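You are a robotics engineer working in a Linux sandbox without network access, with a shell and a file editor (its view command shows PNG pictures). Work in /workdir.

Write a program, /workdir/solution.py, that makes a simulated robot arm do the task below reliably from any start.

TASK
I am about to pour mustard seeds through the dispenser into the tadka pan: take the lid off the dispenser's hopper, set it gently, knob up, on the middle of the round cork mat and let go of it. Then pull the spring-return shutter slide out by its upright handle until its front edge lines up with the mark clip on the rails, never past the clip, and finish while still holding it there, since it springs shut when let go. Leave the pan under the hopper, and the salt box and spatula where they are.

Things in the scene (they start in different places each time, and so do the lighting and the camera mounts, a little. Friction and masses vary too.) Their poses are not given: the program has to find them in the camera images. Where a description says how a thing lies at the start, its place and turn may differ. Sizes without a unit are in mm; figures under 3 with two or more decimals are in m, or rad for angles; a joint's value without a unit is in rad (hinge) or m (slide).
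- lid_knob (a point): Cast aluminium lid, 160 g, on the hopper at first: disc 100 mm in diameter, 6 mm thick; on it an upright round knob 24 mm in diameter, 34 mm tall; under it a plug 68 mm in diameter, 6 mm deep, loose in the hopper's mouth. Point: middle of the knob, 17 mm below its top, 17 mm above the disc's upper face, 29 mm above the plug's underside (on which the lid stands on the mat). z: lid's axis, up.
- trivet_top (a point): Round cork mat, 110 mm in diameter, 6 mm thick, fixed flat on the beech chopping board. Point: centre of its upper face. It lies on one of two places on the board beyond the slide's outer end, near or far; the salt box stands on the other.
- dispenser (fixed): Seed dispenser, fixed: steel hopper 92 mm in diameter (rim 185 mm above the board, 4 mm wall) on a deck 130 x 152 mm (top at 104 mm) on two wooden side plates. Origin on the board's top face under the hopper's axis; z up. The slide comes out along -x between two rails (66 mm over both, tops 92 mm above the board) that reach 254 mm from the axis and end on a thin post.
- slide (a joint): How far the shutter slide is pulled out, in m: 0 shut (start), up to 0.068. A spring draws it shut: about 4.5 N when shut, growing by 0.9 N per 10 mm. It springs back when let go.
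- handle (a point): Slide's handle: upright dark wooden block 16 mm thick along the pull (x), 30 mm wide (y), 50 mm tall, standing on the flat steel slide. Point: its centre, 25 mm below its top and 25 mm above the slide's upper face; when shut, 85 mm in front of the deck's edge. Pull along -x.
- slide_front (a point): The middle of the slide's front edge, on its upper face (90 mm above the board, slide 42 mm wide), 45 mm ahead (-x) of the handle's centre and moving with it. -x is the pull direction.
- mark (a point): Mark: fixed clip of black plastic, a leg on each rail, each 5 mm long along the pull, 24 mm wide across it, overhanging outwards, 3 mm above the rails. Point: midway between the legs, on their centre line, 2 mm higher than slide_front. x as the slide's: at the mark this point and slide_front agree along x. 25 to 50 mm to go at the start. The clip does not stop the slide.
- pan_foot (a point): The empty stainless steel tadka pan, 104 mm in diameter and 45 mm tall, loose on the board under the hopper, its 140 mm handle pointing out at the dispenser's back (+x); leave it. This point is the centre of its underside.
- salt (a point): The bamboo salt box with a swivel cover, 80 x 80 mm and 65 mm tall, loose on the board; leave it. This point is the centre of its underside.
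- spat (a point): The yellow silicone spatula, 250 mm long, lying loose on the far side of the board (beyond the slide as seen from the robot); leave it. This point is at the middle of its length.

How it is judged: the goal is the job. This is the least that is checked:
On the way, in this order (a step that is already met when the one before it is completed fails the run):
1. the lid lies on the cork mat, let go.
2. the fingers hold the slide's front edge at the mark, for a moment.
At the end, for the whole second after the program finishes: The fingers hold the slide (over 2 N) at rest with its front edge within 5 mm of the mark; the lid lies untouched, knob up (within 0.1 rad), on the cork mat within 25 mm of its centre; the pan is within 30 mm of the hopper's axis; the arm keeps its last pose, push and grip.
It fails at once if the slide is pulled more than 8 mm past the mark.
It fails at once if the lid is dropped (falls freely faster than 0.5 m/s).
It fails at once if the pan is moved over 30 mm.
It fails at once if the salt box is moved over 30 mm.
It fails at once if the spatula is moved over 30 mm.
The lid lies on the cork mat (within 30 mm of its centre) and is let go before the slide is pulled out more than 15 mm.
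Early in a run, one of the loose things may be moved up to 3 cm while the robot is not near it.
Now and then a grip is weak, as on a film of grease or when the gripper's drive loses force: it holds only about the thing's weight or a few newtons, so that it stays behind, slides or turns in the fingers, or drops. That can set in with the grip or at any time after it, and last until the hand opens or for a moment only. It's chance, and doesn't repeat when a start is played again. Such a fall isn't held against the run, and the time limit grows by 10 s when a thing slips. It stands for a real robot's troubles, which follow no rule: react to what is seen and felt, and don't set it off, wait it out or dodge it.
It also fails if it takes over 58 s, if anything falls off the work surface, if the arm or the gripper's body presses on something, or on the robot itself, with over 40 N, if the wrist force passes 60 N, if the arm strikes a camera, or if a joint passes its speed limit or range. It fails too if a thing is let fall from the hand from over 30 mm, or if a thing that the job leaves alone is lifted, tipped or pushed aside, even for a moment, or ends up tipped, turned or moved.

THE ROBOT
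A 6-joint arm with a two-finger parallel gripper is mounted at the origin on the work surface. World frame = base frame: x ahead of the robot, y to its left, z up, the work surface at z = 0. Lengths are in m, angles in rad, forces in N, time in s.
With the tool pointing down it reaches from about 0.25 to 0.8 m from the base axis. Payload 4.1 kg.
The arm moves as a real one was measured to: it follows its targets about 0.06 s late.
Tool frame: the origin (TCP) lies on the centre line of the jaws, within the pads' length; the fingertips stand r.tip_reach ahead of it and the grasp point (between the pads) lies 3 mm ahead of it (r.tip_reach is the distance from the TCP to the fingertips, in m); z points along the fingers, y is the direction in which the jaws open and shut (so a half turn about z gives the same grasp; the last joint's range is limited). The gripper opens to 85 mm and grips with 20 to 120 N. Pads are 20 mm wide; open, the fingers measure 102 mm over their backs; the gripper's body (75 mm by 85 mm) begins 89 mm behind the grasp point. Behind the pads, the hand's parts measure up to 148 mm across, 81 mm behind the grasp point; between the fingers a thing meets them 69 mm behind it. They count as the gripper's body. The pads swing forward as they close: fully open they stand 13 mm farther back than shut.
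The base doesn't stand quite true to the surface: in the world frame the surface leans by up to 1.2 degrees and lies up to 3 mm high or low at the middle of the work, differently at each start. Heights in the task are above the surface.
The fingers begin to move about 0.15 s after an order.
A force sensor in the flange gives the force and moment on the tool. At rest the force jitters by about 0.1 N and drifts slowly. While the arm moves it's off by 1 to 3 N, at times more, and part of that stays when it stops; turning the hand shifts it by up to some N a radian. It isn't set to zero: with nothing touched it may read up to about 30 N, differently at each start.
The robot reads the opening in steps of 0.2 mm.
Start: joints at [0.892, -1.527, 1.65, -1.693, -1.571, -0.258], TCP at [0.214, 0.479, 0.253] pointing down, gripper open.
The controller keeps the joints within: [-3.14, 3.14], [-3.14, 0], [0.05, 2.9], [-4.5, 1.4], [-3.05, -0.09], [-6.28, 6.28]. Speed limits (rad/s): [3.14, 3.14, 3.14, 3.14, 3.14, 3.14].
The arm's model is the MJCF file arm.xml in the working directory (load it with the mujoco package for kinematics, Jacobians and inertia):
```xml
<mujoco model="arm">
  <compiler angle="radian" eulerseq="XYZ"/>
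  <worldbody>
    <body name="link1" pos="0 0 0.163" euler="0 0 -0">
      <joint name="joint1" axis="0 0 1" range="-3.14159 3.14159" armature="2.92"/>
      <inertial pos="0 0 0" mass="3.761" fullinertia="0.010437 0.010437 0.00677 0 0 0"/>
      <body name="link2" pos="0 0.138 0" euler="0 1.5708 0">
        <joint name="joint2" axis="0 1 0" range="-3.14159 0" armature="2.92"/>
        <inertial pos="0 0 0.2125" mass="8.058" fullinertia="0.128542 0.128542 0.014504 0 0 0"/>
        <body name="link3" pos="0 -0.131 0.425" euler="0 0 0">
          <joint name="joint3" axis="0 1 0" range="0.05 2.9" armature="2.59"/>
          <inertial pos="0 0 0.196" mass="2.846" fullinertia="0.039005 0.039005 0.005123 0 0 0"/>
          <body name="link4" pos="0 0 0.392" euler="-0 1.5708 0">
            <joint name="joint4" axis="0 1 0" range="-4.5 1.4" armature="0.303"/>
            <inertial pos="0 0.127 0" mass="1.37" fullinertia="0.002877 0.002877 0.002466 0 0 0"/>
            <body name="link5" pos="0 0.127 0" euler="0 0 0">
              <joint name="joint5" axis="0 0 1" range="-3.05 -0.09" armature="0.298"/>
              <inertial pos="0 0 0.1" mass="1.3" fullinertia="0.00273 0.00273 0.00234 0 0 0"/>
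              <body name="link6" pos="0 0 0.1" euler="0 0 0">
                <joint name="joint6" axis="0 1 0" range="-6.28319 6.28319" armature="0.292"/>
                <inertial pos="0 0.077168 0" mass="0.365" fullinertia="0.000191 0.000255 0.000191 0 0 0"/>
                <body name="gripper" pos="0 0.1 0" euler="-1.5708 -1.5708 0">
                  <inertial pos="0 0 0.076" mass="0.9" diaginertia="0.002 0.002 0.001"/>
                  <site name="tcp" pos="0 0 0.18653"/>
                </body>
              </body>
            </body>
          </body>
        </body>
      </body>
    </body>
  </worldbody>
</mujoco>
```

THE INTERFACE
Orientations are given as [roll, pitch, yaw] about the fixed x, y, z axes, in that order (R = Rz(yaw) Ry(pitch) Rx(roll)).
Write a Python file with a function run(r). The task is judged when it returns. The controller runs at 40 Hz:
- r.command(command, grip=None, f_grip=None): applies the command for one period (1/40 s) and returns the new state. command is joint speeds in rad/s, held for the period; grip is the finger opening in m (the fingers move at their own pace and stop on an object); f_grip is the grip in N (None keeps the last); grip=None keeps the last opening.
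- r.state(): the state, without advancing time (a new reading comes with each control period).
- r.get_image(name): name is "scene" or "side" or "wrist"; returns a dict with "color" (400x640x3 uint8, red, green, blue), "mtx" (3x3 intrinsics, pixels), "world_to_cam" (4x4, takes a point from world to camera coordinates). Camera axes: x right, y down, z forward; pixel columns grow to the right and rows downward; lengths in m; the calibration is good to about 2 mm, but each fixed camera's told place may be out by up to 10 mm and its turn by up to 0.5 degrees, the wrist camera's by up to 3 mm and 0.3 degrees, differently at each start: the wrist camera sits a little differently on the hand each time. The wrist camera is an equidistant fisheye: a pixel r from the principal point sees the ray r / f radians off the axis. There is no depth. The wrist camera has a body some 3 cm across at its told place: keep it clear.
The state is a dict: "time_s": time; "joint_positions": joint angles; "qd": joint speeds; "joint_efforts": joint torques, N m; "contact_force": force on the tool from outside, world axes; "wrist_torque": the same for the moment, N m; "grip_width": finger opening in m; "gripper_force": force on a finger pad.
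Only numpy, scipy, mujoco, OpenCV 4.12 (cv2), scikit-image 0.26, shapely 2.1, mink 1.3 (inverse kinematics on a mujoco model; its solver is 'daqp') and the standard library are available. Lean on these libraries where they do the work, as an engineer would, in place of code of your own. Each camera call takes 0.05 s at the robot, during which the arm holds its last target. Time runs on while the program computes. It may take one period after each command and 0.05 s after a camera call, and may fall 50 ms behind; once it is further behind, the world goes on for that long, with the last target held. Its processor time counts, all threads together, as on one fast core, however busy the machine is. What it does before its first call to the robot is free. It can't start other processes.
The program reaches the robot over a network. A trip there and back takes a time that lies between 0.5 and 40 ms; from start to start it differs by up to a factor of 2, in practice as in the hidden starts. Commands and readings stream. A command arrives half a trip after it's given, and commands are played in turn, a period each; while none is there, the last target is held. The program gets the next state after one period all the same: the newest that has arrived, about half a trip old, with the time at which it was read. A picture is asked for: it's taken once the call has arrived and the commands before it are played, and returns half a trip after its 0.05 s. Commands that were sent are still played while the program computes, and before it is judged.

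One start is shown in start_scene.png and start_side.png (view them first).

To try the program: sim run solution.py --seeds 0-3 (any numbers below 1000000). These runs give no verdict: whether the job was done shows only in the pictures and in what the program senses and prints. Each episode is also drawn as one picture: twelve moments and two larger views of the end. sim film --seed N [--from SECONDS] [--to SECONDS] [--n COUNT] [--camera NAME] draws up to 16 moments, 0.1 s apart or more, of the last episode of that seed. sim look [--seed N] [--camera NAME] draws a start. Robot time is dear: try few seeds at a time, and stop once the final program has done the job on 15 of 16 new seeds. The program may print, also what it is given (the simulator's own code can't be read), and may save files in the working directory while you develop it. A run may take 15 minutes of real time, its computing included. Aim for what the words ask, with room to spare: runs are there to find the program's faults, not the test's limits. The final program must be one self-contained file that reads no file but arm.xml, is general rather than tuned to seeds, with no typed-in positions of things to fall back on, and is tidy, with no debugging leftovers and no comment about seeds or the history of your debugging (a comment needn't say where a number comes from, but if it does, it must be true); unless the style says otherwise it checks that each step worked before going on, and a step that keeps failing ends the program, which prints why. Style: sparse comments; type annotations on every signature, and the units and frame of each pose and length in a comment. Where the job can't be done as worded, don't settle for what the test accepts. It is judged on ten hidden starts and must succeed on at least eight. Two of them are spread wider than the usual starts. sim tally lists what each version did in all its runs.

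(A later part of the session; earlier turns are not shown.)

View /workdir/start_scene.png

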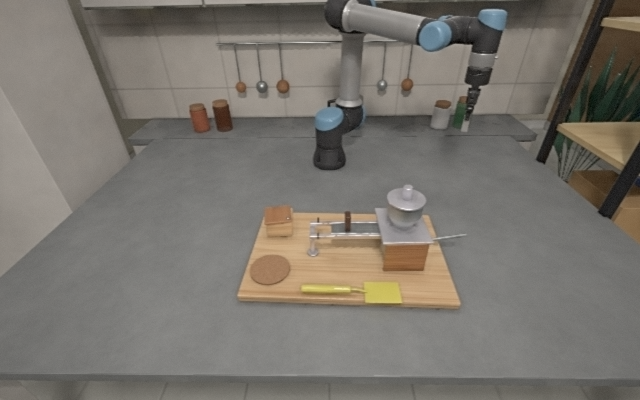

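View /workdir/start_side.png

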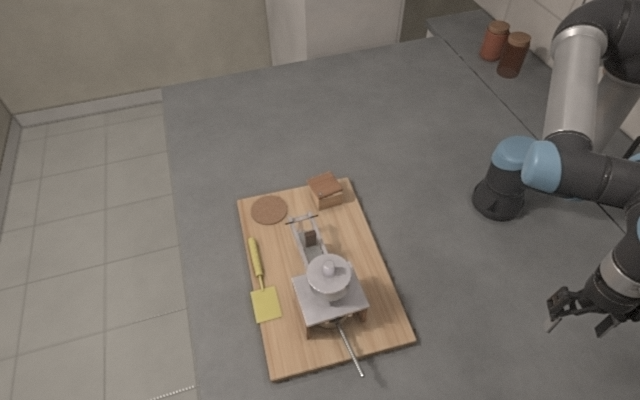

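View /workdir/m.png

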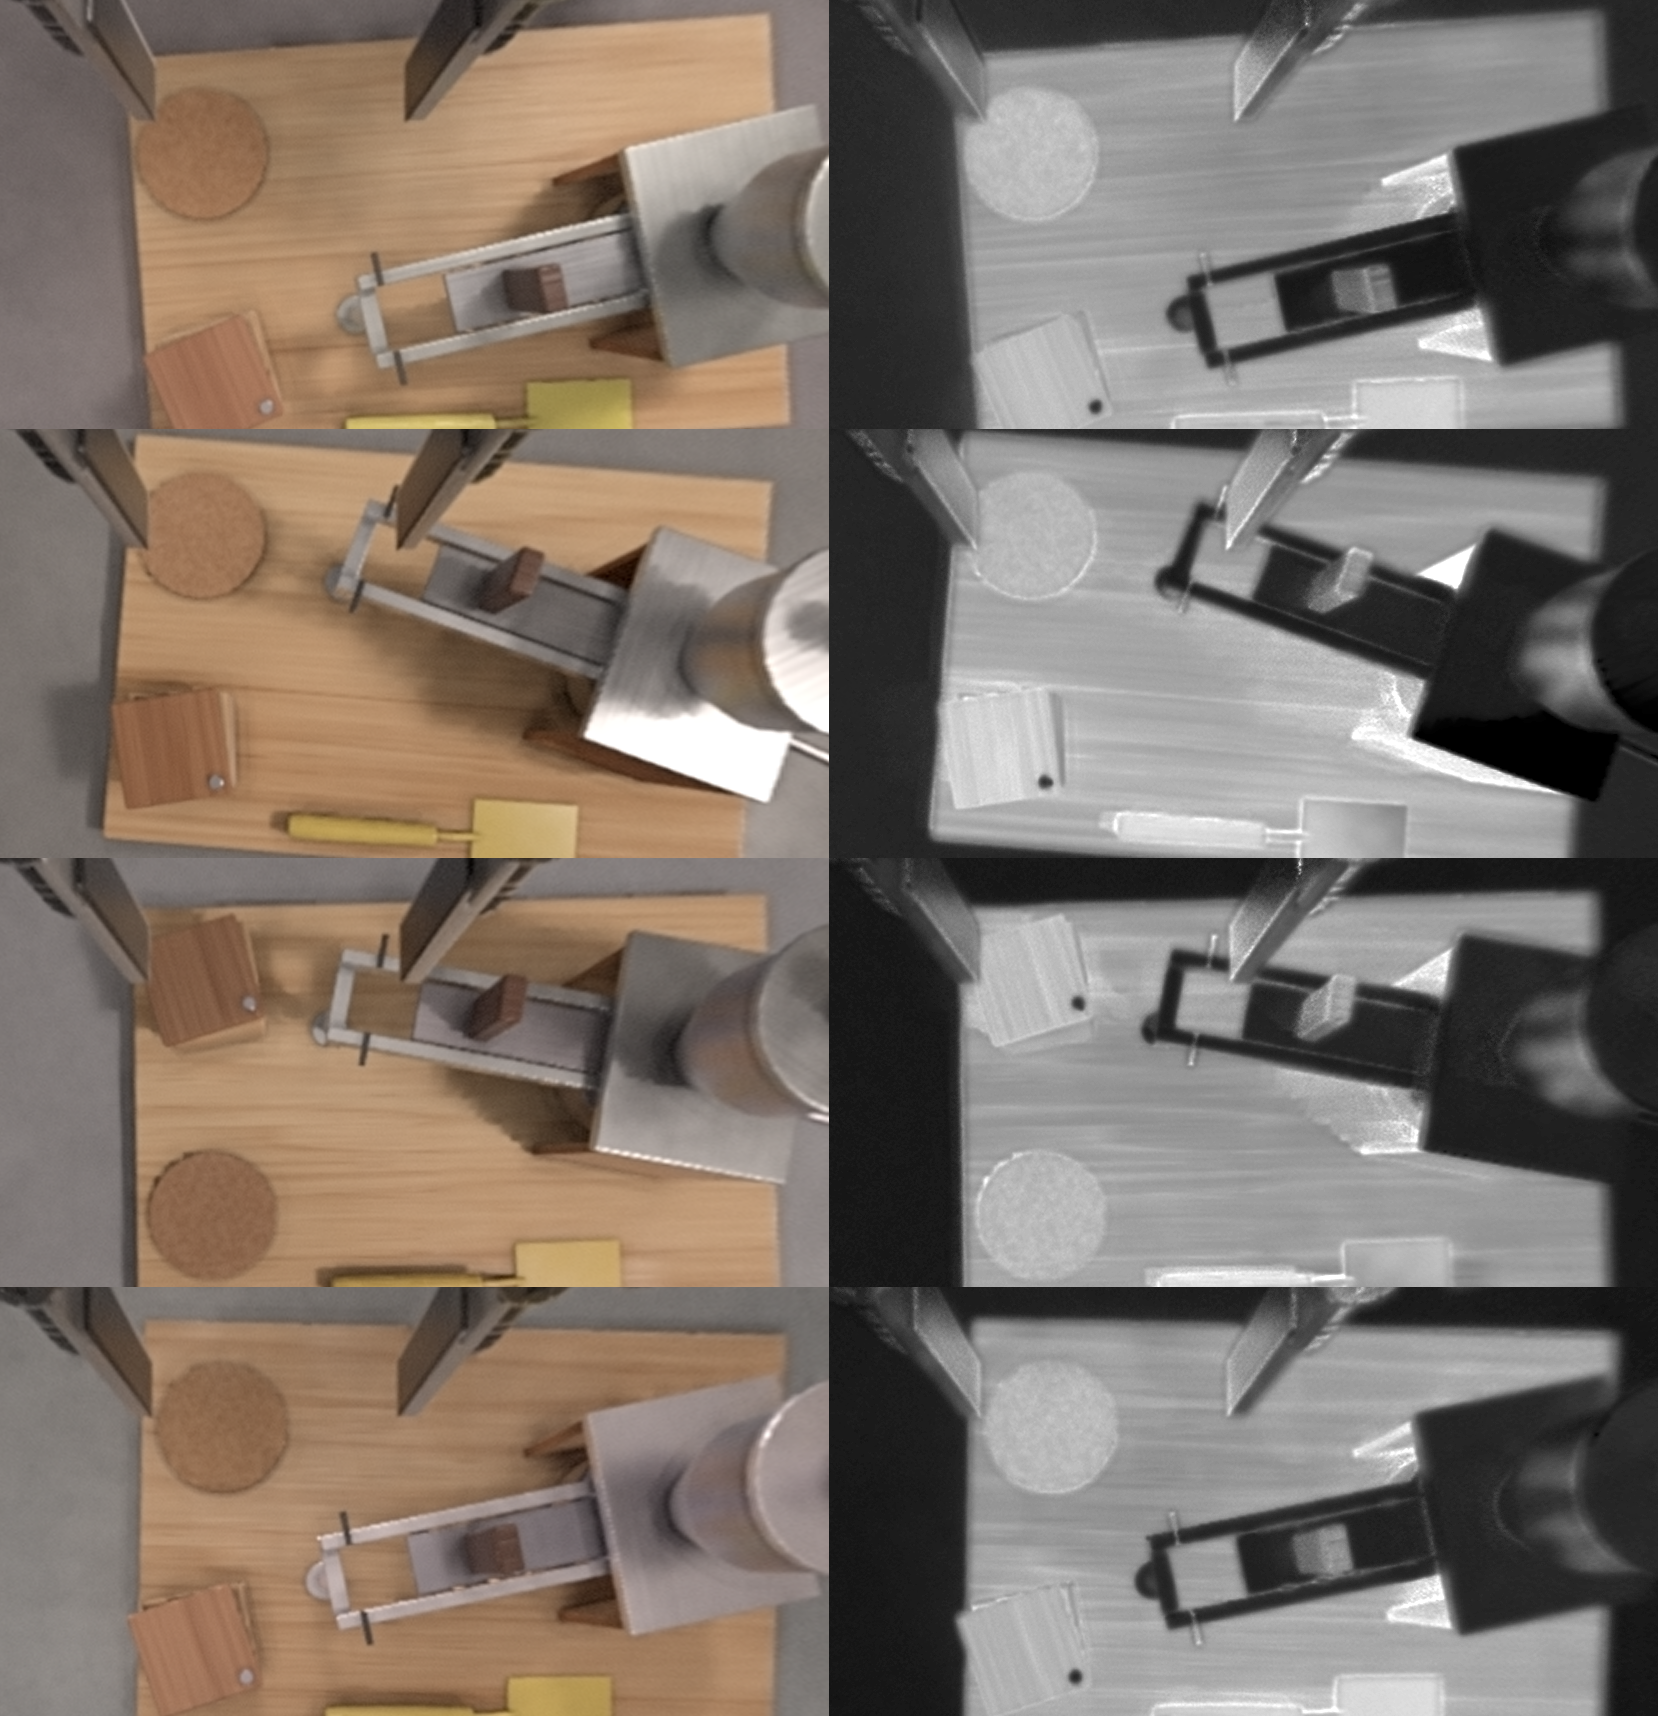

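```bash
cd /workdir; cat > vis.py <<'E'
from __future__ import annotations

from dataclasses import dataclass, replace
from typing import Any, Callable

import cv2
import mink
import mujoco
import numpy as np
from scipy.ndimage import gaussian_filter1d
from scipy.optimize import least_squares
from scipy.spatial.transform import Rotation

Array = np.ndarray

# Lengths are in m, angles in rad, forces in N, times in s. Poses are 4x4 matrices.
# Dispenser frame: origin on the board under the hopper's axis, z up, pull along -x.
DECK_X, DECK_Y, DECK_Z = 0.065, 0.076, 0.104
RAIL_END, RAIL_Y, RAIL_Z = -0.254, 0.033, 0.092
FRONT_X, SLIDE_Y, SLIDE_Z = -0.195, 0.021, 0.090
HANDLE_X, HANDLE_TOP, HANDLE_THICKNESS = -0.150, 0.140, 0.016
TRAVEL_RANGE = (0.025, 0.050)
RIM_Z = 0.185
MAT_RADIUS, MAT_Z = 0.055, 0.006
# Lid frame: origin in the middle of the disc's upper face, z up along the knob.
LID_RADIUS, DISC_THICKNESS, PLUG_DEPTH = 0.050, 0.006, 0.006
KNOB_RADIUS, KNOB_HEIGHT = 0.012, 0.034
BOARD_GUESS = 0.02  # m, board thickness from which the fit starts
UP = np.array([0.0, 0.0, 1.0])
GREY, WARMTH, REDNESS, SATURATION = range(4)


class StepFailed(Exception):
    """A step of the job did not work; the message says why."""


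def make_pose(position: Array, rpy: Array) -> Array:
    pose = np.eye(4)
    pose[:3, :3] = Rotation.from_euler("xyz", rpy).as_matrix()
    pose[:3, 3] = position
    return pose


def transform(pose: Array, points: Array) -> Array:
    return np.asarray(points) @ pose[:3, :3].T + pose[:3, 3]


def unit(vectors: Array) -> Array:
    return vectors / np.linalg.norm(vectors, axis=-1, keepdims=True)


def grid(xs: Array, ys: Array, z: float) -> Array:
    """Points (m) of a level plane, rows along x and columns along y."""
    return np.stack(np.broadcast_arrays(xs[:, None], ys[None, :], z), axis=-1)


@dataclass(frozen=True)
class View:
    """One picture, as the channels GREY, WARMTH, REDNESS and SATURATION."""

    channels: Array
    mtx: Array
    world_to_cam: Array
    fisheye: bool
    last_row: float  # px, lowest row that the hand leaves free

    @staticmethod
    def of(shot: dict[str, Array], fisheye: bool, last_row: float = np.inf) -> View:
        red, green, blue = cv2.split(shot["color"].astype(np.float32))
        channels = cv2.merge([0.3 * red + 0.59 * green + 0.11 * blue, red - blue,
                              red - green, (red - blue) / (red + 10)])
        return View(channels, shot["mtx"], shot["world_to_cam"], fisheye,
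                    min(last_row, red.shape[0] - 1))

    @property
    def eye(self) -> Array:
        """The camera's place (m, world frame)."""
        return np.linalg.inv(self.world_to_cam)[:3, 3]

    def remounted(self, mount: Array) -> View:
        """The view with its camera corrected by [xyz (m), rpy (rad)], camera frame."""
        return replace(self, world_to_cam=make_pose(mount[:3], mount[3:]) @ self.world_to_cam)

    def project(self, points: Array) -> Array:
        """Pixels of points (m, world frame)."""
        cam = transform(self.world_to_cam, points)
        if self.fisheye:
            off_axis = np.hypot(cam[..., :1], cam[..., 1:2]) + 1e-12
            scale = np.arctan2(off_axis, cam[..., 2:]) / off_axis
        else:
            scale = 1 / cam[..., 2:]
        return cam[..., :2] * scale * self.mtx[0, 0] + self.mtx[:2, 2]

    def free(self, pixels: Array) -> Array:
        return np.all((pixels >= 0) & (pixels <= (self.channels.shape[1] - 1, self.last_row)), -1)

    def at(self, pixels: Array) -> Array:
        return cv2.remap(self.channels, pixels.astype(np.float32), None, cv2.INTER_LINEAR,
                         borderMode=cv2.BORDER_REPLICATE)

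    def sample(self, points: Array) -> tuple[Array, Array]:
        """Channels at a 2-D array of points (m, world frame), and where they are valid."""
        pixels = self.project(points)
        return self.at(pixels), self.free(pixels)


@dataclass(frozen=True)
class Outline:
    """Points (m) on the upper edges of a part with their outward normals, in the part's frame."""

    points: Array
    normals: Array
    thickness: float  # m, height of the side face under the edge
    steel_on_wood: bool

    @staticmethod
    def circle(radius: float, thickness: float) -> Outline:
        angles = np.linspace(0, 2 * np.pi, 60, endpoint=False)
        normals = np.stack([np.cos(angles), np.sin(angles), 0 * angles], axis=1)
        return Outline(radius * normals, normals, thickness, False)


def dispenser_outline() -> Outline:
    edges = [((FRONT_X, -0.016, SLIDE_Z), (FRONT_X, 0.016, SLIDE_Z), (-1, 0, 0))]
    for side in (-1, 1):
        edges += [
            ((RAIL_END + 0.005, side * RAIL_Y, RAIL_Z), (-0.08, side * RAIL_Y, RAIL_Z), (0, side, 0)),
            ((-0.06, side * DECK_Y, DECK_Z), (0.06, side * DECK_Y, DECK_Z), (0, side, 0)),
            ((-DECK_X, side * 0.04, DECK_Z), (-DECK_X, side * 0.07, DECK_Z), (-1, 0, 0)),
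        ]
    points = [np.linspace(a, b, int(np.linalg.norm(np.subtract(a, b)) / 0.004)) for a, b, _ in edges]
    normals = [np.tile(edge[2], (len(line), 1)) for edge, line in zip(edges, points)]
    return Outline(np.vstack(points), np.vstack(normals).astype(float), 0.005, True)


DISPENSER = dispenser_outline()
MAT = Outline.circle(MAT_RADIUS, MAT_Z)
LID = Outline.circle(LID_RADIUS, DISC_THICKNESS)


@dataclass(frozen=True)
class Matches:
    """Outline points (m, part's frame) and the image edges (px) found for them."""

    points: Array
    pixels: Array
    normals: Array
    tried: int

    def errors(self, view: View, pose: Array) -> Array:
        return np.sum((view.project(transform(pose, self.points)) - self.pixels) * self.normals, 1)


def match_edges(view: View, outline: Outline, pose: Array, reach: float) -> Matches:
    """Search up to `reach` px across each point of an outline at `pose` (world frame)."""
    points = transform(pose, outline.points)
    normals = outline.normals @ pose[:3, :3].T
    facing = np.sum(unit(view.eye - points) * normals, axis=1)
    pixels = view.project(points)
    along = unit(view.project(points + 0.001 * np.cross(pose[:3, 2], normals)) - pixels)
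    across = along[:, ::-1] * (-1, 1)
    across *= np.sign(np.sum(across * (view.project(points + 0.001 * normals) - pixels), 1))[:, None]
    # A side face turned to the camera mirrors the board and blurs the edge above it.
    side_px = facing * outline.thickness * view.mtx[0, 0] / np.linalg.norm(view.eye - points, axis=1)
    usable = view.free(pixels + (0, reach)) & view.free(pixels) & (side_px < 0.7)

    offsets = np.arange(-reach - 3, reach + 3.1, 0.5)
    rays = pixels[:, None] + offsets[:, None] * across[:, None]
    profiles = np.mean([view.at(rays + shift * along[:, None]) for shift in (-1, 0, 1)], axis=0)
    slopes = 2 * gaussian_filter1d(profiles, 1.6, axis=1, order=1)
    if outline.steel_on_wood:
        strength = slopes[..., WARMTH]
    else:
        strength = np.linalg.norm(slopes[..., :3] * (0.7, 1, 1.5), axis=2)
    inside = np.abs(offsets) <= reach
    best = np.argmax(strength * inside * np.exp(-0.5 * (offsets / reach) ** 2), axis=1).clip(1, len(offsets) - 2)
    before, peak, after = (strength[np.arange(len(best)), best + k] for k in (-1, 0, 1))
    shift = offsets[best] + 0.25 * np.clip((after - before) / np.maximum(2 * peak - before - after, 1e-6), -3, 3)
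    keep = usable & (peak > (5 if outline.steel_on_wood else 2.5))
    return Matches(outline.points[keep], (pixels + shift[:, None] * across)[keep], across[keep],
                   int(usable.sum()))


def fit_outlines(views: list[View], outlines: list[Outline],
                 unpack: Callable[[Array], tuple[list[Array], Array]],
                 start: Array, spread: Array, reaches: tuple[float, ...]) -> tuple[Array, Array]:
    """Fit parameters to the views; `unpack` turns them into world poses and a camera mount.

    Returns the parameters and, per outline, the share of its points that lie on an edge.
    """
    def errors(params: Array) -> list[list[Array]]:
        poses, mount = unpack(params)
        mounted = [view.remounted(mount) for view in views]
        return [[m.errors(view, pose) for m, view in zip(row, mounted)]
                for row, pose in zip(matches, poses)]

    def residuals(params: Array) -> Array:
        return np.concatenate(sum(errors(params), []) + [0.5 * (params - start) / spread])

    params = start
    for reach in reaches:
        poses, mount = unpack(params)
        matches = [[match_edges(view.remounted(mount), outline, pose, reach) for view in views]
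                   for outline, pose in zip(outlines, poses)]
        params = least_squares(residuals, params, x_scale=spread, loss="cauchy",
                               f_scale=reach / 4, max_nfev=6).x
    support = [np.sum(np.abs(np.concatenate(row)) < 1) / max(sum(m.tried for m in found), 20)
               for row, found in zip(errors(params), matches)]
    return params, np.array(support)


def find_board(views: list[View]) -> Array:
    """Centre (m, world xy) of the largest wood-coloured patch that the fixed cameras agree on."""
    points = grid(np.arange(0.15, 1.0, 0.005), np.arange(-0.7, 0.7, 0.005), BOARD_GUESS)
    wood = np.zeros(points.shape[:2], bool)
    for view in views:
        channels, valid = view.sample(points)
        wood |= valid & (channels[..., SATURATION] > 0.28) & (channels[..., WARMTH] > 30)
    count, labels, stats, _ = cv2.connectedComponentsWithStats(
        cv2.morphologyEx(wood.astype(np.uint8), cv2.MORPH_OPEN, np.ones((3, 3))))
    if count < 2 or stats[1:, cv2.CC_STAT_AREA].max() < 2000:
        raise StepFailed("the fixed cameras do not show the chopping board")
    patch = points[labels == 1 + np.argmax(stats[1:, cv2.CC_STAT_AREA])][:, :2]
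    return np.array(cv2.minAreaRect(patch.astype(np.float32))[0])


def find_dispenser(view: View, centre: Array) -> Array:
    """Rough [xyz (m), rpy (rad)] of the dispenser, world frame, searched around `centre` (xy)."""
    cell, pivot = 0.003, -0.14
    points = grid(centre[0] + np.arange(-0.2, 0.2, cell), centre[1] + np.arange(-0.3, 0.3, cell),
                  BOARD_GUESS + RAIL_Z)
    channels, valid = view.sample(points)
    steel = (np.clip((0.25 - channels[..., SATURATION]) / 0.1, -1, 1) * valid).astype(np.float32)
    span = np.arange(-44, 45) * cell
    best, found = -np.inf, None
    for yaw in np.radians(np.arange(0, 360, 3)):
        x = pivot + np.cos(yaw) * span[:, None] + np.sin(yaw) * span
        y = np.abs(-np.sin(yaw) * span[:, None] + np.cos(yaw) * span)
        beside_slide = (x > RAIL_END) & (x < -DECK_X)
        window = (x > RAIL_END + 0.012) & (x < FRONT_X) & (y < SLIDE_Y)
        deck = (x >= -DECK_X) & (x < -0.04) & (y < DECK_Y)
        template = (1.0 * (beside_slide & (y < RAIL_Y)) - 2.0 * window + 1.0 * deck
                    - 1.0 * (beside_slide & (y >= RAIL_Y) & (y < 0.06)))
        scores = cv2.filter2D(steel, -1, template / np.abs(template).sum(), borderType=cv2.BORDER_CONSTANT)
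        if scores.max() > best:
            best = scores.max()
            x0, y0, _ = points[np.unravel_index(scores.argmax(), scores.shape)]
            found = np.array([x0 - pivot * np.cos(yaw), y0 - pivot * np.sin(yaw), BOARD_GUESS, 0, 0, yaw])
    print('disp score',best)
    if best < 0.4:
        raise StepFailed("the dispenser is not to be seen on the board")
    return found


def circle_scores(view: View, points: Array, radius: float) -> tuple[Array, Array]:
    """How well a circle (m) around each point of a grid follows edges, and the saturation in it."""
    cell = np.linalg.norm(points[0, 1] - points[0, 0])
    channels, valid = view.sample(points)
    smooth = cv2.GaussianBlur(channels[..., :3] * np.float32([0.7, 1, 1.5]), (0, 0), 0.8)
    d_row, d_col = np.gradient(smooth, axis=(0, 1))
    weight = valid / (np.sum(d_row ** 2 + d_col ** 2, axis=2) + 10)
    cos2 = (np.sum(d_row ** 2 - d_col ** 2, axis=2) * weight).astype(np.float32)
    sin2 = (np.sum(2 * d_row * d_col, axis=2) * weight).astype(np.float32)
    span = np.arange(-int(radius / cell) - 3, int(radius / cell) + 4) * cell
    distance, angle = np.hypot(span[:, None], span), np.arctan2(span, span[:, None])
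    ring = np.exp(-0.5 * ((distance - radius) / (0.7 * cell)) ** 2)
    ring /= ring.sum()
    scores = sum(cv2.filter2D(field, -1, ring * wave(2 * angle), borderType=cv2.BORDER_CONSTANT)
                 for field, wave in ((cos2, np.cos), (sin2, np.sin)))
    disc = distance < 0.9 * radius
    return scores, cv2.filter2D(channels[..., SATURATION], -1, disc / disc.sum())
E
cat > t2.py <<'E'
from vis import *
import pickle,glob,time
np.set_printoptions(precision=4,suppress=True,linewidth=160)
def draw(view,color,items):
    im=cv2.resize(color[...,::-1],None,fx=2,fy=2,interpolation=cv2.INTER_CUBIC)
    for o,p in items:
        m=match_edges(view,o,p,2.5); e=m.errors(view,p)
        for px,ee in zip(view.project(transform(p,m.points)),e):
            cv2.circle(im,tuple(int(v) for v in (px*2+.5)*16),20,(0,255,0) if abs(ee)<1 else (0,0,255),-1,cv2.LINE_AA,4)
    return im[:560]
rows=[]
for f in sorted(glob.glob('data/p1*')):
    o=pickle.load(open(f,'rb')); t=time.process_time()
    c=find_board([View.of(o[n],False) for n in ('scene','side')]); print(f,c)
    vs=[View.of(w,True,228) for w in o['w']]
    d=find_dispenser(vs[1],c); print(d,time.process_time()-t)
    pts=grid(c[0]+np.arange(-0.25,0.25,0.002),c[1]+np.arange(-0.36,0.36,0.002),0.026)
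    s,sat=circle_scores(vs[1],pts,MAT_RADIUS); s=s*(sat>0.28); i=np.unravel_index(s.argmax(),s.shape); mat=pts[i]
    s2=s.copy(); s2[np.linalg.norm(pts-mat,axis=2)<0.02]=0; print('mat',mat,s.max(),s2.max(),sat[i])
    pts=grid(d[0]+np.arange(-0.09,0.09,0.001),d[1]+np.arange(-0.09,0.09,0.001),0.211)
    s,sat=circle_scores(vs[0],pts,LID_RADIUS); i=np.unravel_index(s.argmax(),s.shape); lid=pts[i]; print('lid',lid,s.max(),sat[i])
    inv=np.linalg.inv(make_pose(d[:3],d[3:]))
    def unpack(p):
        D=make_pose(p[:3],p[3:6]); M=D.copy();L=D.copy()
        M[:3,3]=transform(D,[*p[12:14],MAT_Z]);L[:3,3]=transform(D,[*p[14:16],RIM_Z+.006])
        return [D,M,L],p[6:12]
    st=np.r_[d,np.zeros(6),transform(inv,mat)[:2],transform(inv,lid)[:2]]
    sp=np.r_[.02,.02,.02,.01,.01,.1,[.002]*3,[.003]*3,[.02]*4]
    p,sup=fit_outlines(vs,[DISPENSER,MAT,LID],unpack,st,sp,(7,4,2.5,2)); print(p,sup,time.process_time()-t)
    ps,m=unpack(p)
    rows.append(np.hstack([draw(vs[i].remounted(m),o['w'][i]['color'],zip([DISPENSER,MAT,LID],ps))[:,150:1100] for i in (0,2)]))
cv2.imwrite('m.png',np.vstack(rows))
E
python t2.py
```

View /workdir/m.png

```text
data/p1_0.454_-0.106.pkl [ 0.4643 -0.1048]
disp score 0.8408735
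[0.4542 0.0741 0.02   0.     0.     1.7802] 0.18070092799999993
mat [ 0.3743 -0.3068  0.026 ] 0.46749657 0.37039483 0.42572016
lid [0.4542 0.0661 0.211 ] 0.607368 0.07042414
[ 0.4542  0.0644  0.0235  0.0148  0.0153  1.7952 -0.0006  0.0016  0.0002 -0.0002 -0.0016 -0.0081 -0.3458  0.1624 -0.0026  0.0002] [0.877  0.646  0.7153] 0.7109169379999999
data/p1_0.515_-0.021.pkl [ 0.5139 -0.019 ]
disp score 0.69278324
[0.5141 0.1357 0.02   0.     0.     1.2043] 0.4226201649999999
mat [ 0.5659 -0.265   0.026 ] 0.43377092 0.29756385 0.48526943
lid [0.5081 0.1327 0.211 ] 0.5558823 0.06623921
[ 0.5127  0.1342  0.0237 -0.0079  0.0012  1.2244 -0.0002  0.0006  0.0001  0.0007  0.0007 -0.0013 -0.3507 -0.1834 -0.0017  0.0004] [0.75   0.2677 0.6899] 0.7527375490000001
data/p1_0.547_-0.093.pkl [ 0.535 -0.095]
disp score 0.6543159
[0.5231 0.0629 0.02   0.     0.     1.3614] 0.435138024
mat [ 0.639 -0.283  0.026] 0.5316734 0.32284606 0.42203423
lid [0.5161 0.0609 0.211 ] 0.4273709 0.07071695
[ 0.5188  0.0564  0.0198 -0.0179  0.0348  1.3879  0.0029  0.0006  0.0001  0.0066 -0.01   -0.0033 -0.3144 -0.1743 -0.0028  0.0011] [0.884  0.6269 0.7126] 0.8203743810000002
data/p1_0.557_-0.158.pkl [ 0.5466 -0.1548]
disp score 0.8317883
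[ 0.5425 -0.0059  0.02    0.      0.      1.7802] 0.44194565899999994
mat [ 0.4646 -0.3428  0.026 ] 0.40539658 0.35630512 0.42042765
lid [ 0.5425 -0.0089  0.211 ] 0.32082772 0.083690576
[ 0.5414 -0.0296  0.0245  0.0576  0.0269  1.7732  0.0002 -0.002  -0.0003 -0.0027 -0.0018 -0.0091 -0.2874  0.1388  0.0138  0.0059] [0.7988 0.5667 0.6226] 0.8937167449999994
```

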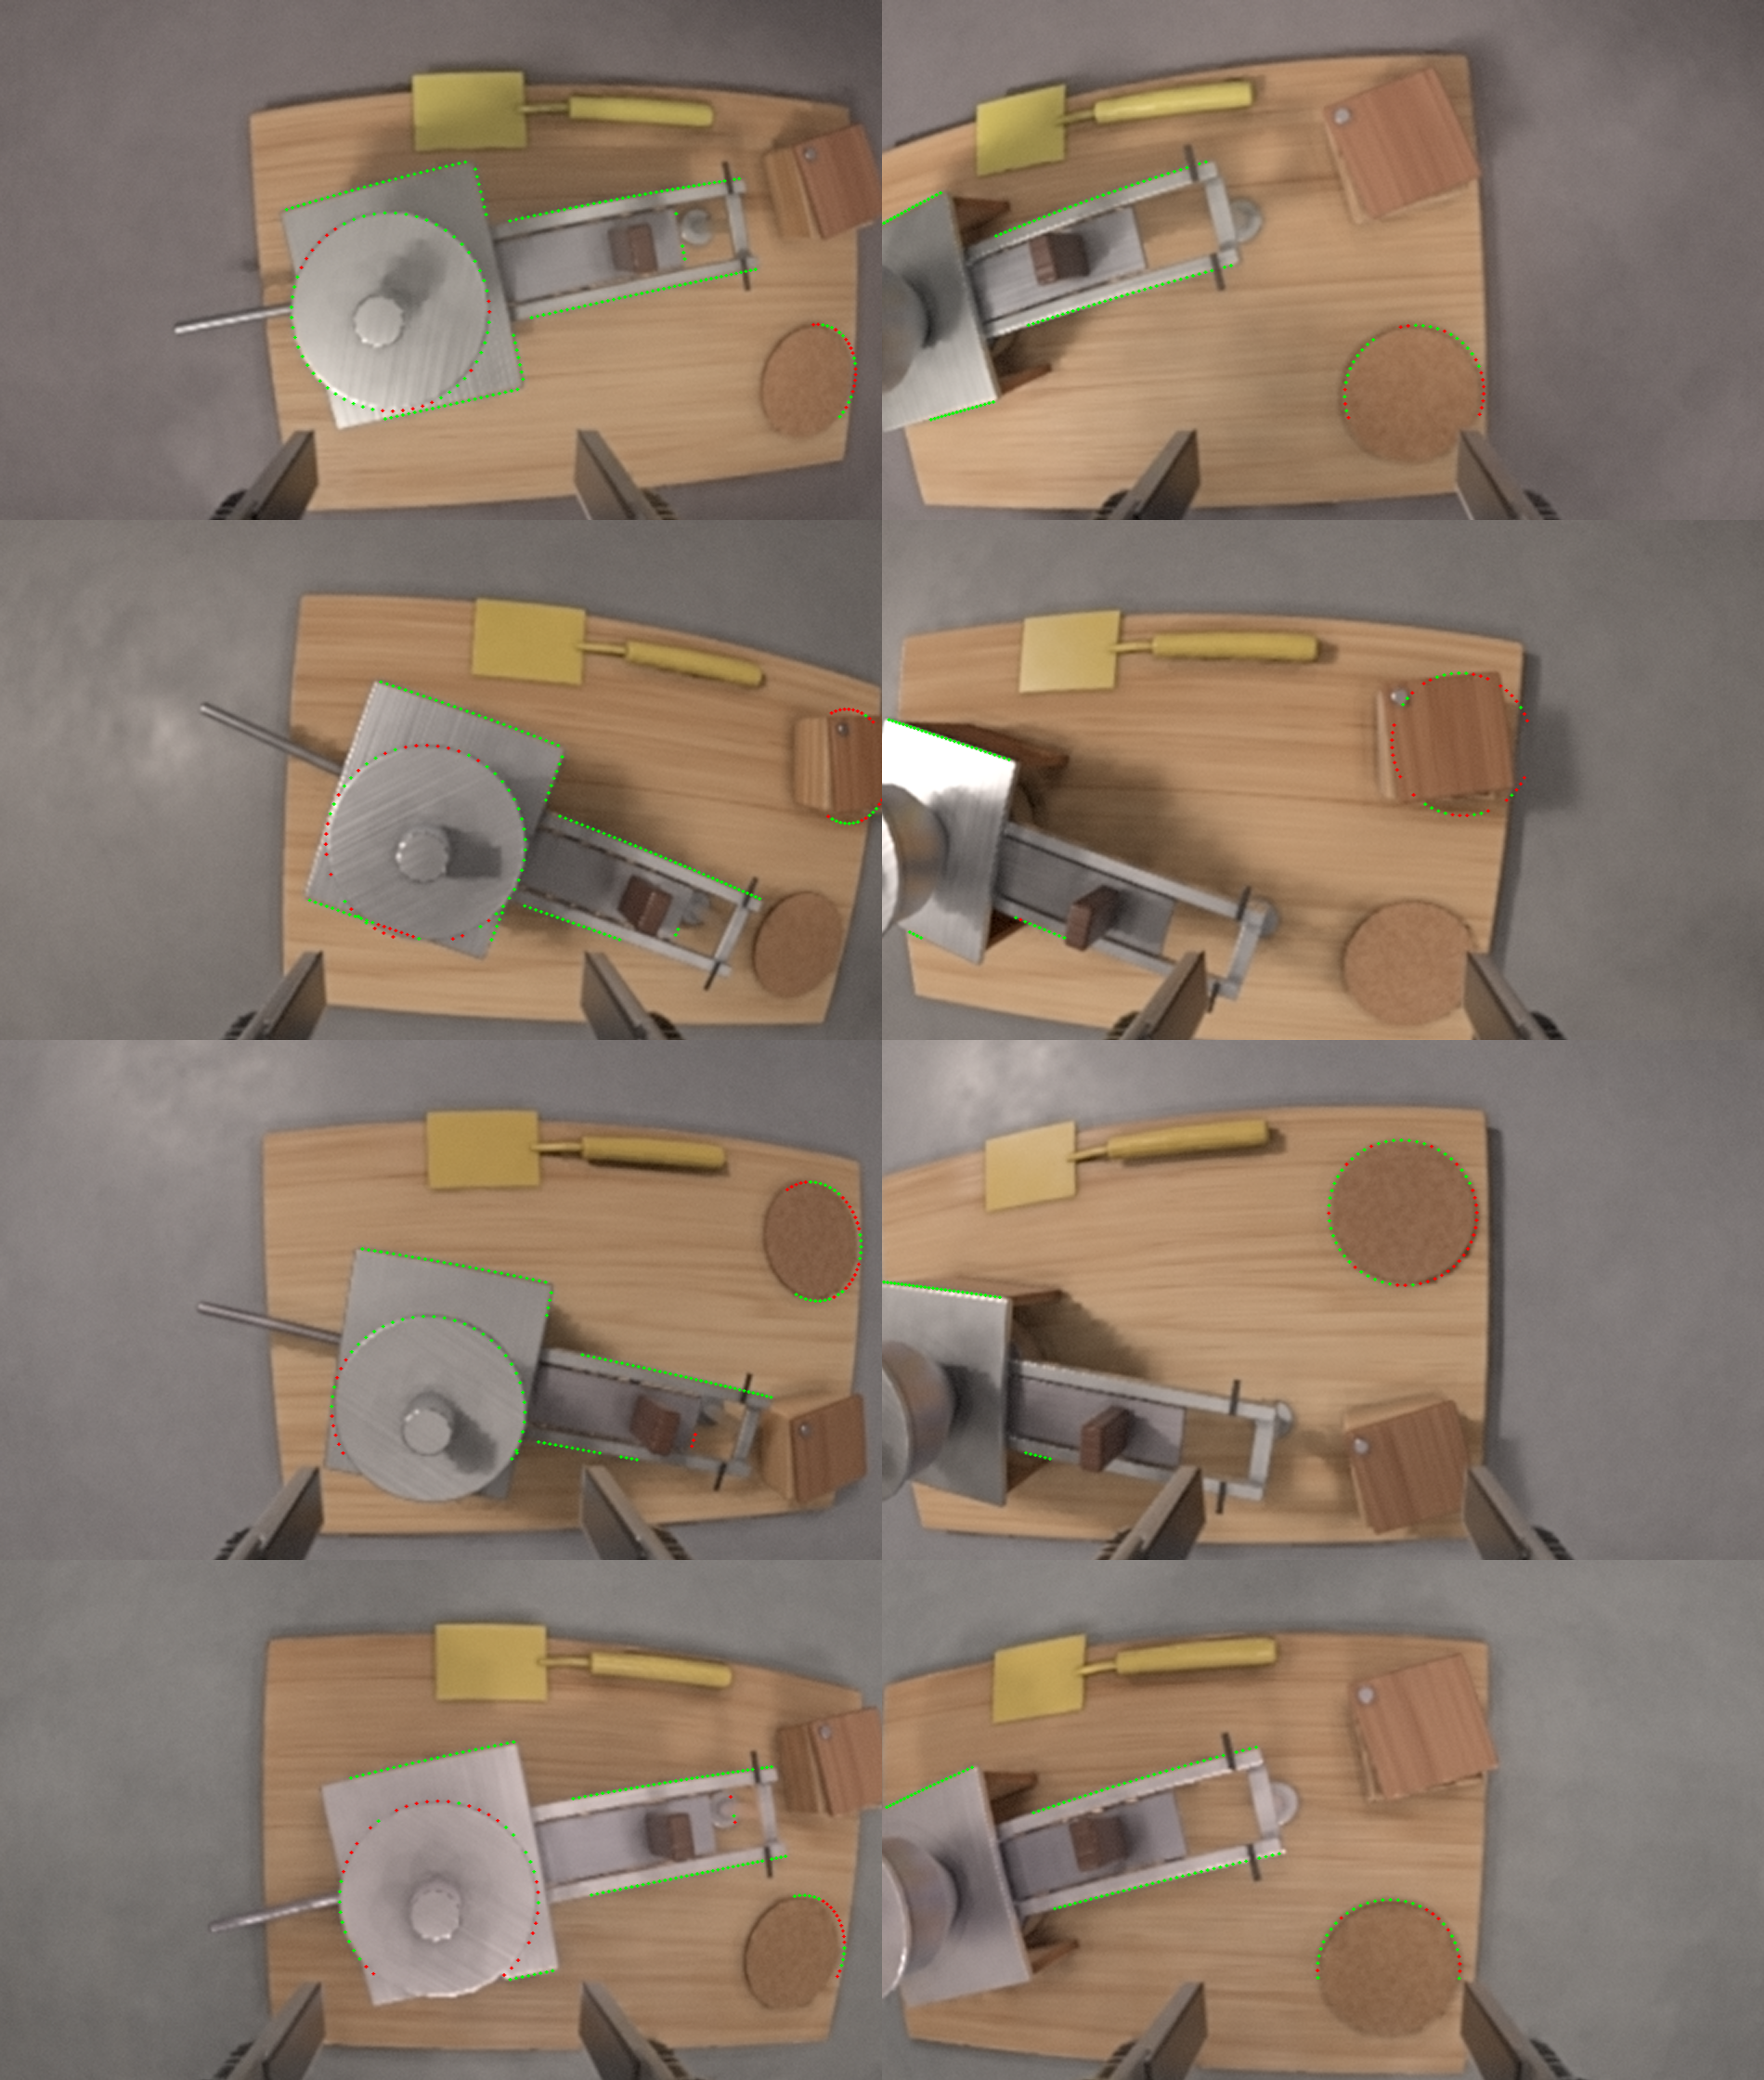

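```bash
cd /workdir; python - <<'E'
import re
s=open('vis.py').read()
s=s.replace('''    last_row: float  # px, lowest row that the hand leaves free

    @staticmethod
    def of(shot: dict[str, Array], fisheye: bool, last_row: float = np.inf) -> View:''','''
    @staticmethod
    def of(shot: dict[str, Array], fisheye: bool) -> View:''')
s=s.replace('''fisheye,
                    min(last_row, red.shape[0] - 1))''','fisheye)')
s=s.replace('''        return np.all((pixels >= 0) & (pixels <= (self.channels.shape[1] - 1, self.last_row)), -1)
''','''        """Which pixels lie in the picture and, for the wrist camera, clear of the open hand."""
        inside = np.all((pixels >= 0) & (pixels <= np.subtract(self.channels.shape[1::-1], 1)), -1)
        if not self.fisheye:
            return inside
        sideways = np.abs(pixels[..., 0] - self.mtx[0, 2])
        return inside & (pixels[..., 1] < np.interp(sideways, *HAND_SKYLINE))
''')
s=s.replace('''UP = np''','''# Upper limit of the open hand in the wrist picture: px from the middle column, and px row.
HAND_SKYLINE = ((0, 58, 62, 90, 150, 205, 275), (318, 318, 222, 222, 281, 281, 390))
UP = np''')
s=s.replace('''    thickness: float  # m, height of the side face under the edge
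    steel_on_wood: bool
''','''    thickness: Array  # m, height of the side face under each point
    warmer_outside: Array  # 1 for steel against wood, -1 for the reverse, 0 for any contrast
''').replace("thickness, False)","np.full(len(angles), thickness), 0 * angles)")
a=s.index('def dispenser_outline'); b=s.index('DISPENSER = ')
s=s[:a]+'''def dispenser_outline() -> Outline:
    """The dispenser with its slide shut, dispenser frame."""
    half = HANDLE_THICKNESS / 2
    half_edges = [  # from xy, to xy, z, outward normal, thickness, warmer_outside
        ((FRONT_X, 0.002), (FRONT_X, 0.017), SLIDE_Z, (-1, 0), 0.002, 1),
        ((RAIL_END, 0.025), (RAIL_END, 0.031), RAIL_Z, (-1, 0), 0.006, 1),
        ((RAIL_END + 0.005, RAIL_Y), (-0.08, RAIL_Y), RAIL_Z, (0, 1), 0.006, 1),
        ((-0.06, DECK_Y), (0.06, DECK_Y), DECK_Z, (0, 1), 0.004, 1),
        ((-DECK_X, 0.04), (-DECK_X, 0.072), DECK_Z, (-1, 0), 0.004, 1),
        ((DECK_X, 0.03), (DECK_X, 0.072), DECK_Z, (1, 0), 0.004, 1),
        ((HANDLE_X - half, 0.002), (HANDLE_X - half, 0.012), HANDLE_TOP, (-1, 0), 0.05, -1),
        ((HANDLE_X + half, 0.002), (HANDLE_X + half, 0.012), HANDLE_TOP, (1, 0), 0.05, -1),
    ]
    rows = np.array([
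        (x, side * y, z, normal[0], side * normal[1], 0, thickness, warmer)
        for start, end, z, normal, thickness, warmer in half_edges for side in (-1, 1)
        for x, y in np.linspace(start, end, 1 + int(np.hypot(*np.subtract(start, end))
                                                    / (0.0025 if normal[0] else 0.007)))])
    return Outline(rows[:, :3], rows[:, 3:6], rows[:, 6], rows[:, 7])


'''+s[b:]
s=s.replace('''    if outline.steel_on_wood:
        strength = slopes[..., WARMTH]
    else:
        strength = np.linalg.norm(slopes[..., :3] * (0.7, 1, 1.5), axis=2)
''','''    polarity = outline.warmer_outside[:, None]
    strength = np.where(polarity, polarity * slopes[..., WARMTH],
                        np.linalg.norm(slopes[..., :3] * (0.7, 1, 1.5), axis=2))
''').replace("(peak > (5 if outline.steel_on_wood else 2.5))","(peak > 4)")
s=s.replace("[0.5 * (params - start) / spread]","[(params - start) / spread]")
s=s.replace('''loss="cauchy",
                               f_scale=reach / 4, max_nfev=6).x''','''max_nfev=8).x''')
s=s.replace('''        return np.concatenate(sum(errors(params), []) + [(params - start) / spread])''','''        misses = np.concatenate(sum(errors(params), []))
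        return np.r_[misses / np.sqrt(1 + np.abs(4 * misses / reach) ** 1.5), (params - start) / spread]''')
a=s.index('def circle_scores')
s=s[:a]+'''def circle_votes(view: View, points: Array, radius: float) -> Array:
    """For each point of a grid, the share of a circle (m) around it that runs along edges."""
    channels, valid = view.sample(points)
    smooth = cv2.GaussianBlur(channels[..., :3] * np.float32([0.7, 1, 1.5]), (0, 0), 0.8)
    d_row, d_col = np.gradient(smooth, axis=(0, 1))
    weight = valid.astype(np.float32) / (np.sum(d_row ** 2 + d_col ** 2, axis=2) + 2)
    cos2 = np.sum(d_row ** 2 - d_col ** 2, axis=2) * weight
    sin2 = np.sum(2 * d_row * d_col, axis=2) * weight
    cells = radius / np.linalg.norm(points[0, 1] - points[0, 0])
    angles = np.linspace(0, np.pi, 20, endpoint=False, dtype=np.float32)
    votes = np.zeros_like(cos2)
    for angle in angles:
        aligned = np.maximum(cos2 * np.cos(2 * angle) + sin2 * np.sin(2 * angle), 0)
        aligned = np.square(np.square(aligned))
        for step in (-cells, cells):
            shift = np.float32([[1, 0, step * np.sin(angle)], [0, 1, step * np.cos(angle)]])
            votes += cv2.warpAffine(aligned, shift, aligned.shape[::-1])
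    return votes / (2 * len(angles))
'''
open('vis.py','w').write(s)
s=open('t2.py').read()
s=s.replace("View.of(w,True,228)","View.of(w,True)")
s=s.replace("s,sat=circle_scores(vs[1],pts,MAT_RADIUS); s=s*(sat>0.28);","s=circle_votes(vs[1],pts,MAT_RADIUS);").replace(",sat[i])",")")
s=s.replace("s,sat=circle_scores(vs[0],pts,LID_RADIUS);","s=circle_votes(vs[0],pts,LID_RADIUS)+circle_votes(vs[1],pts,LID_RADIUS);")
open('t2.py','w').write(s)
E
python t2.py
```

View /workdir/m.png

```text
data/p1_0.454_-0.106.pkl [ 0.4643 -0.1048]
disp score 0.8408735
[0.4542 0.0741 0.02   0.     0.     1.7802] 0.18002973700000002
mat [ 0.3683 -0.3108  0.026 ] 0.49779147 0.256711
lid [0.4542 0.0691 0.211 ] 1.0385956
[ 0.4546  0.0652  0.0238  0.0141  0.0023  1.7969 -0.0014  0.002   0.0004 -0.0014 -0.0006 -0.0056 -0.3485  0.1643 -0.0016 -0.0001] [0.7227 0.385  0.5931] 0.9793436730000001
data/p1_0.515_-0.021.pkl [ 0.5139 -0.019 ]
disp score 0.84279555
[0.5141 0.1357 0.02   0.     0.     1.2043] 0.43731284699999984
mat [ 0.3899 -0.227   0.026 ] 0.32335857 0.31091255
lid [0.5091 0.1347 0.211 ] 1.1498543
[ 0.5149  0.1336  0.0231 -0.0083 -0.001   1.2219 -0.0008  0.0027  0.0006  0.0007  0.0012 -0.0024 -0.3784 -0.0045 -0.001  -0.0003] [0.675  0.5964 0.634 ] 1.2317903289999999
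data/p1_0.547_-0.093.pkl [ 0.535 -0.095]
disp score 0.8015879
[0.5231 0.0629 0.02   0.     0.     1.3614] 0.4284674399999999
mat [ 0.639 -0.283  0.026] 0.4655915 0.2640226
lid [0.5161 0.0609 0.211 ] 1.0687497
[ 0.5219  0.0593  0.0209 -0.0199 -0.0018  1.382  -0.0003  0.001   0.0002  0.0015 -0.002  -0.0036 -0.3201 -0.1762  0.0004  0.0005] [0.6634 0.5131 0.6266] 1.2204801589999996
data/p1_0.557_-0.158.pkl [ 0.5466 -0.1548]
disp score 0.8317883
[ 0.5425 -0.0059  0.02    0.      0.      1.7802] 0.4286463190000003
mat [ 0.4646 -0.3428  0.026 ] 0.35480124 0.25660878
lid [ 0.5415 -0.0079  0.211 ] 0.96948963
[ 0.5433 -0.0104  0.0241  0.0156  0.0015  1.7733 -0.0004  0.0006  0.0001 -0.0009  0.0015 -0.0057 -0.308   0.144  -0.0002  0.0014] [0.7488 0.3611 0.5705] 1.2364073510000004
```

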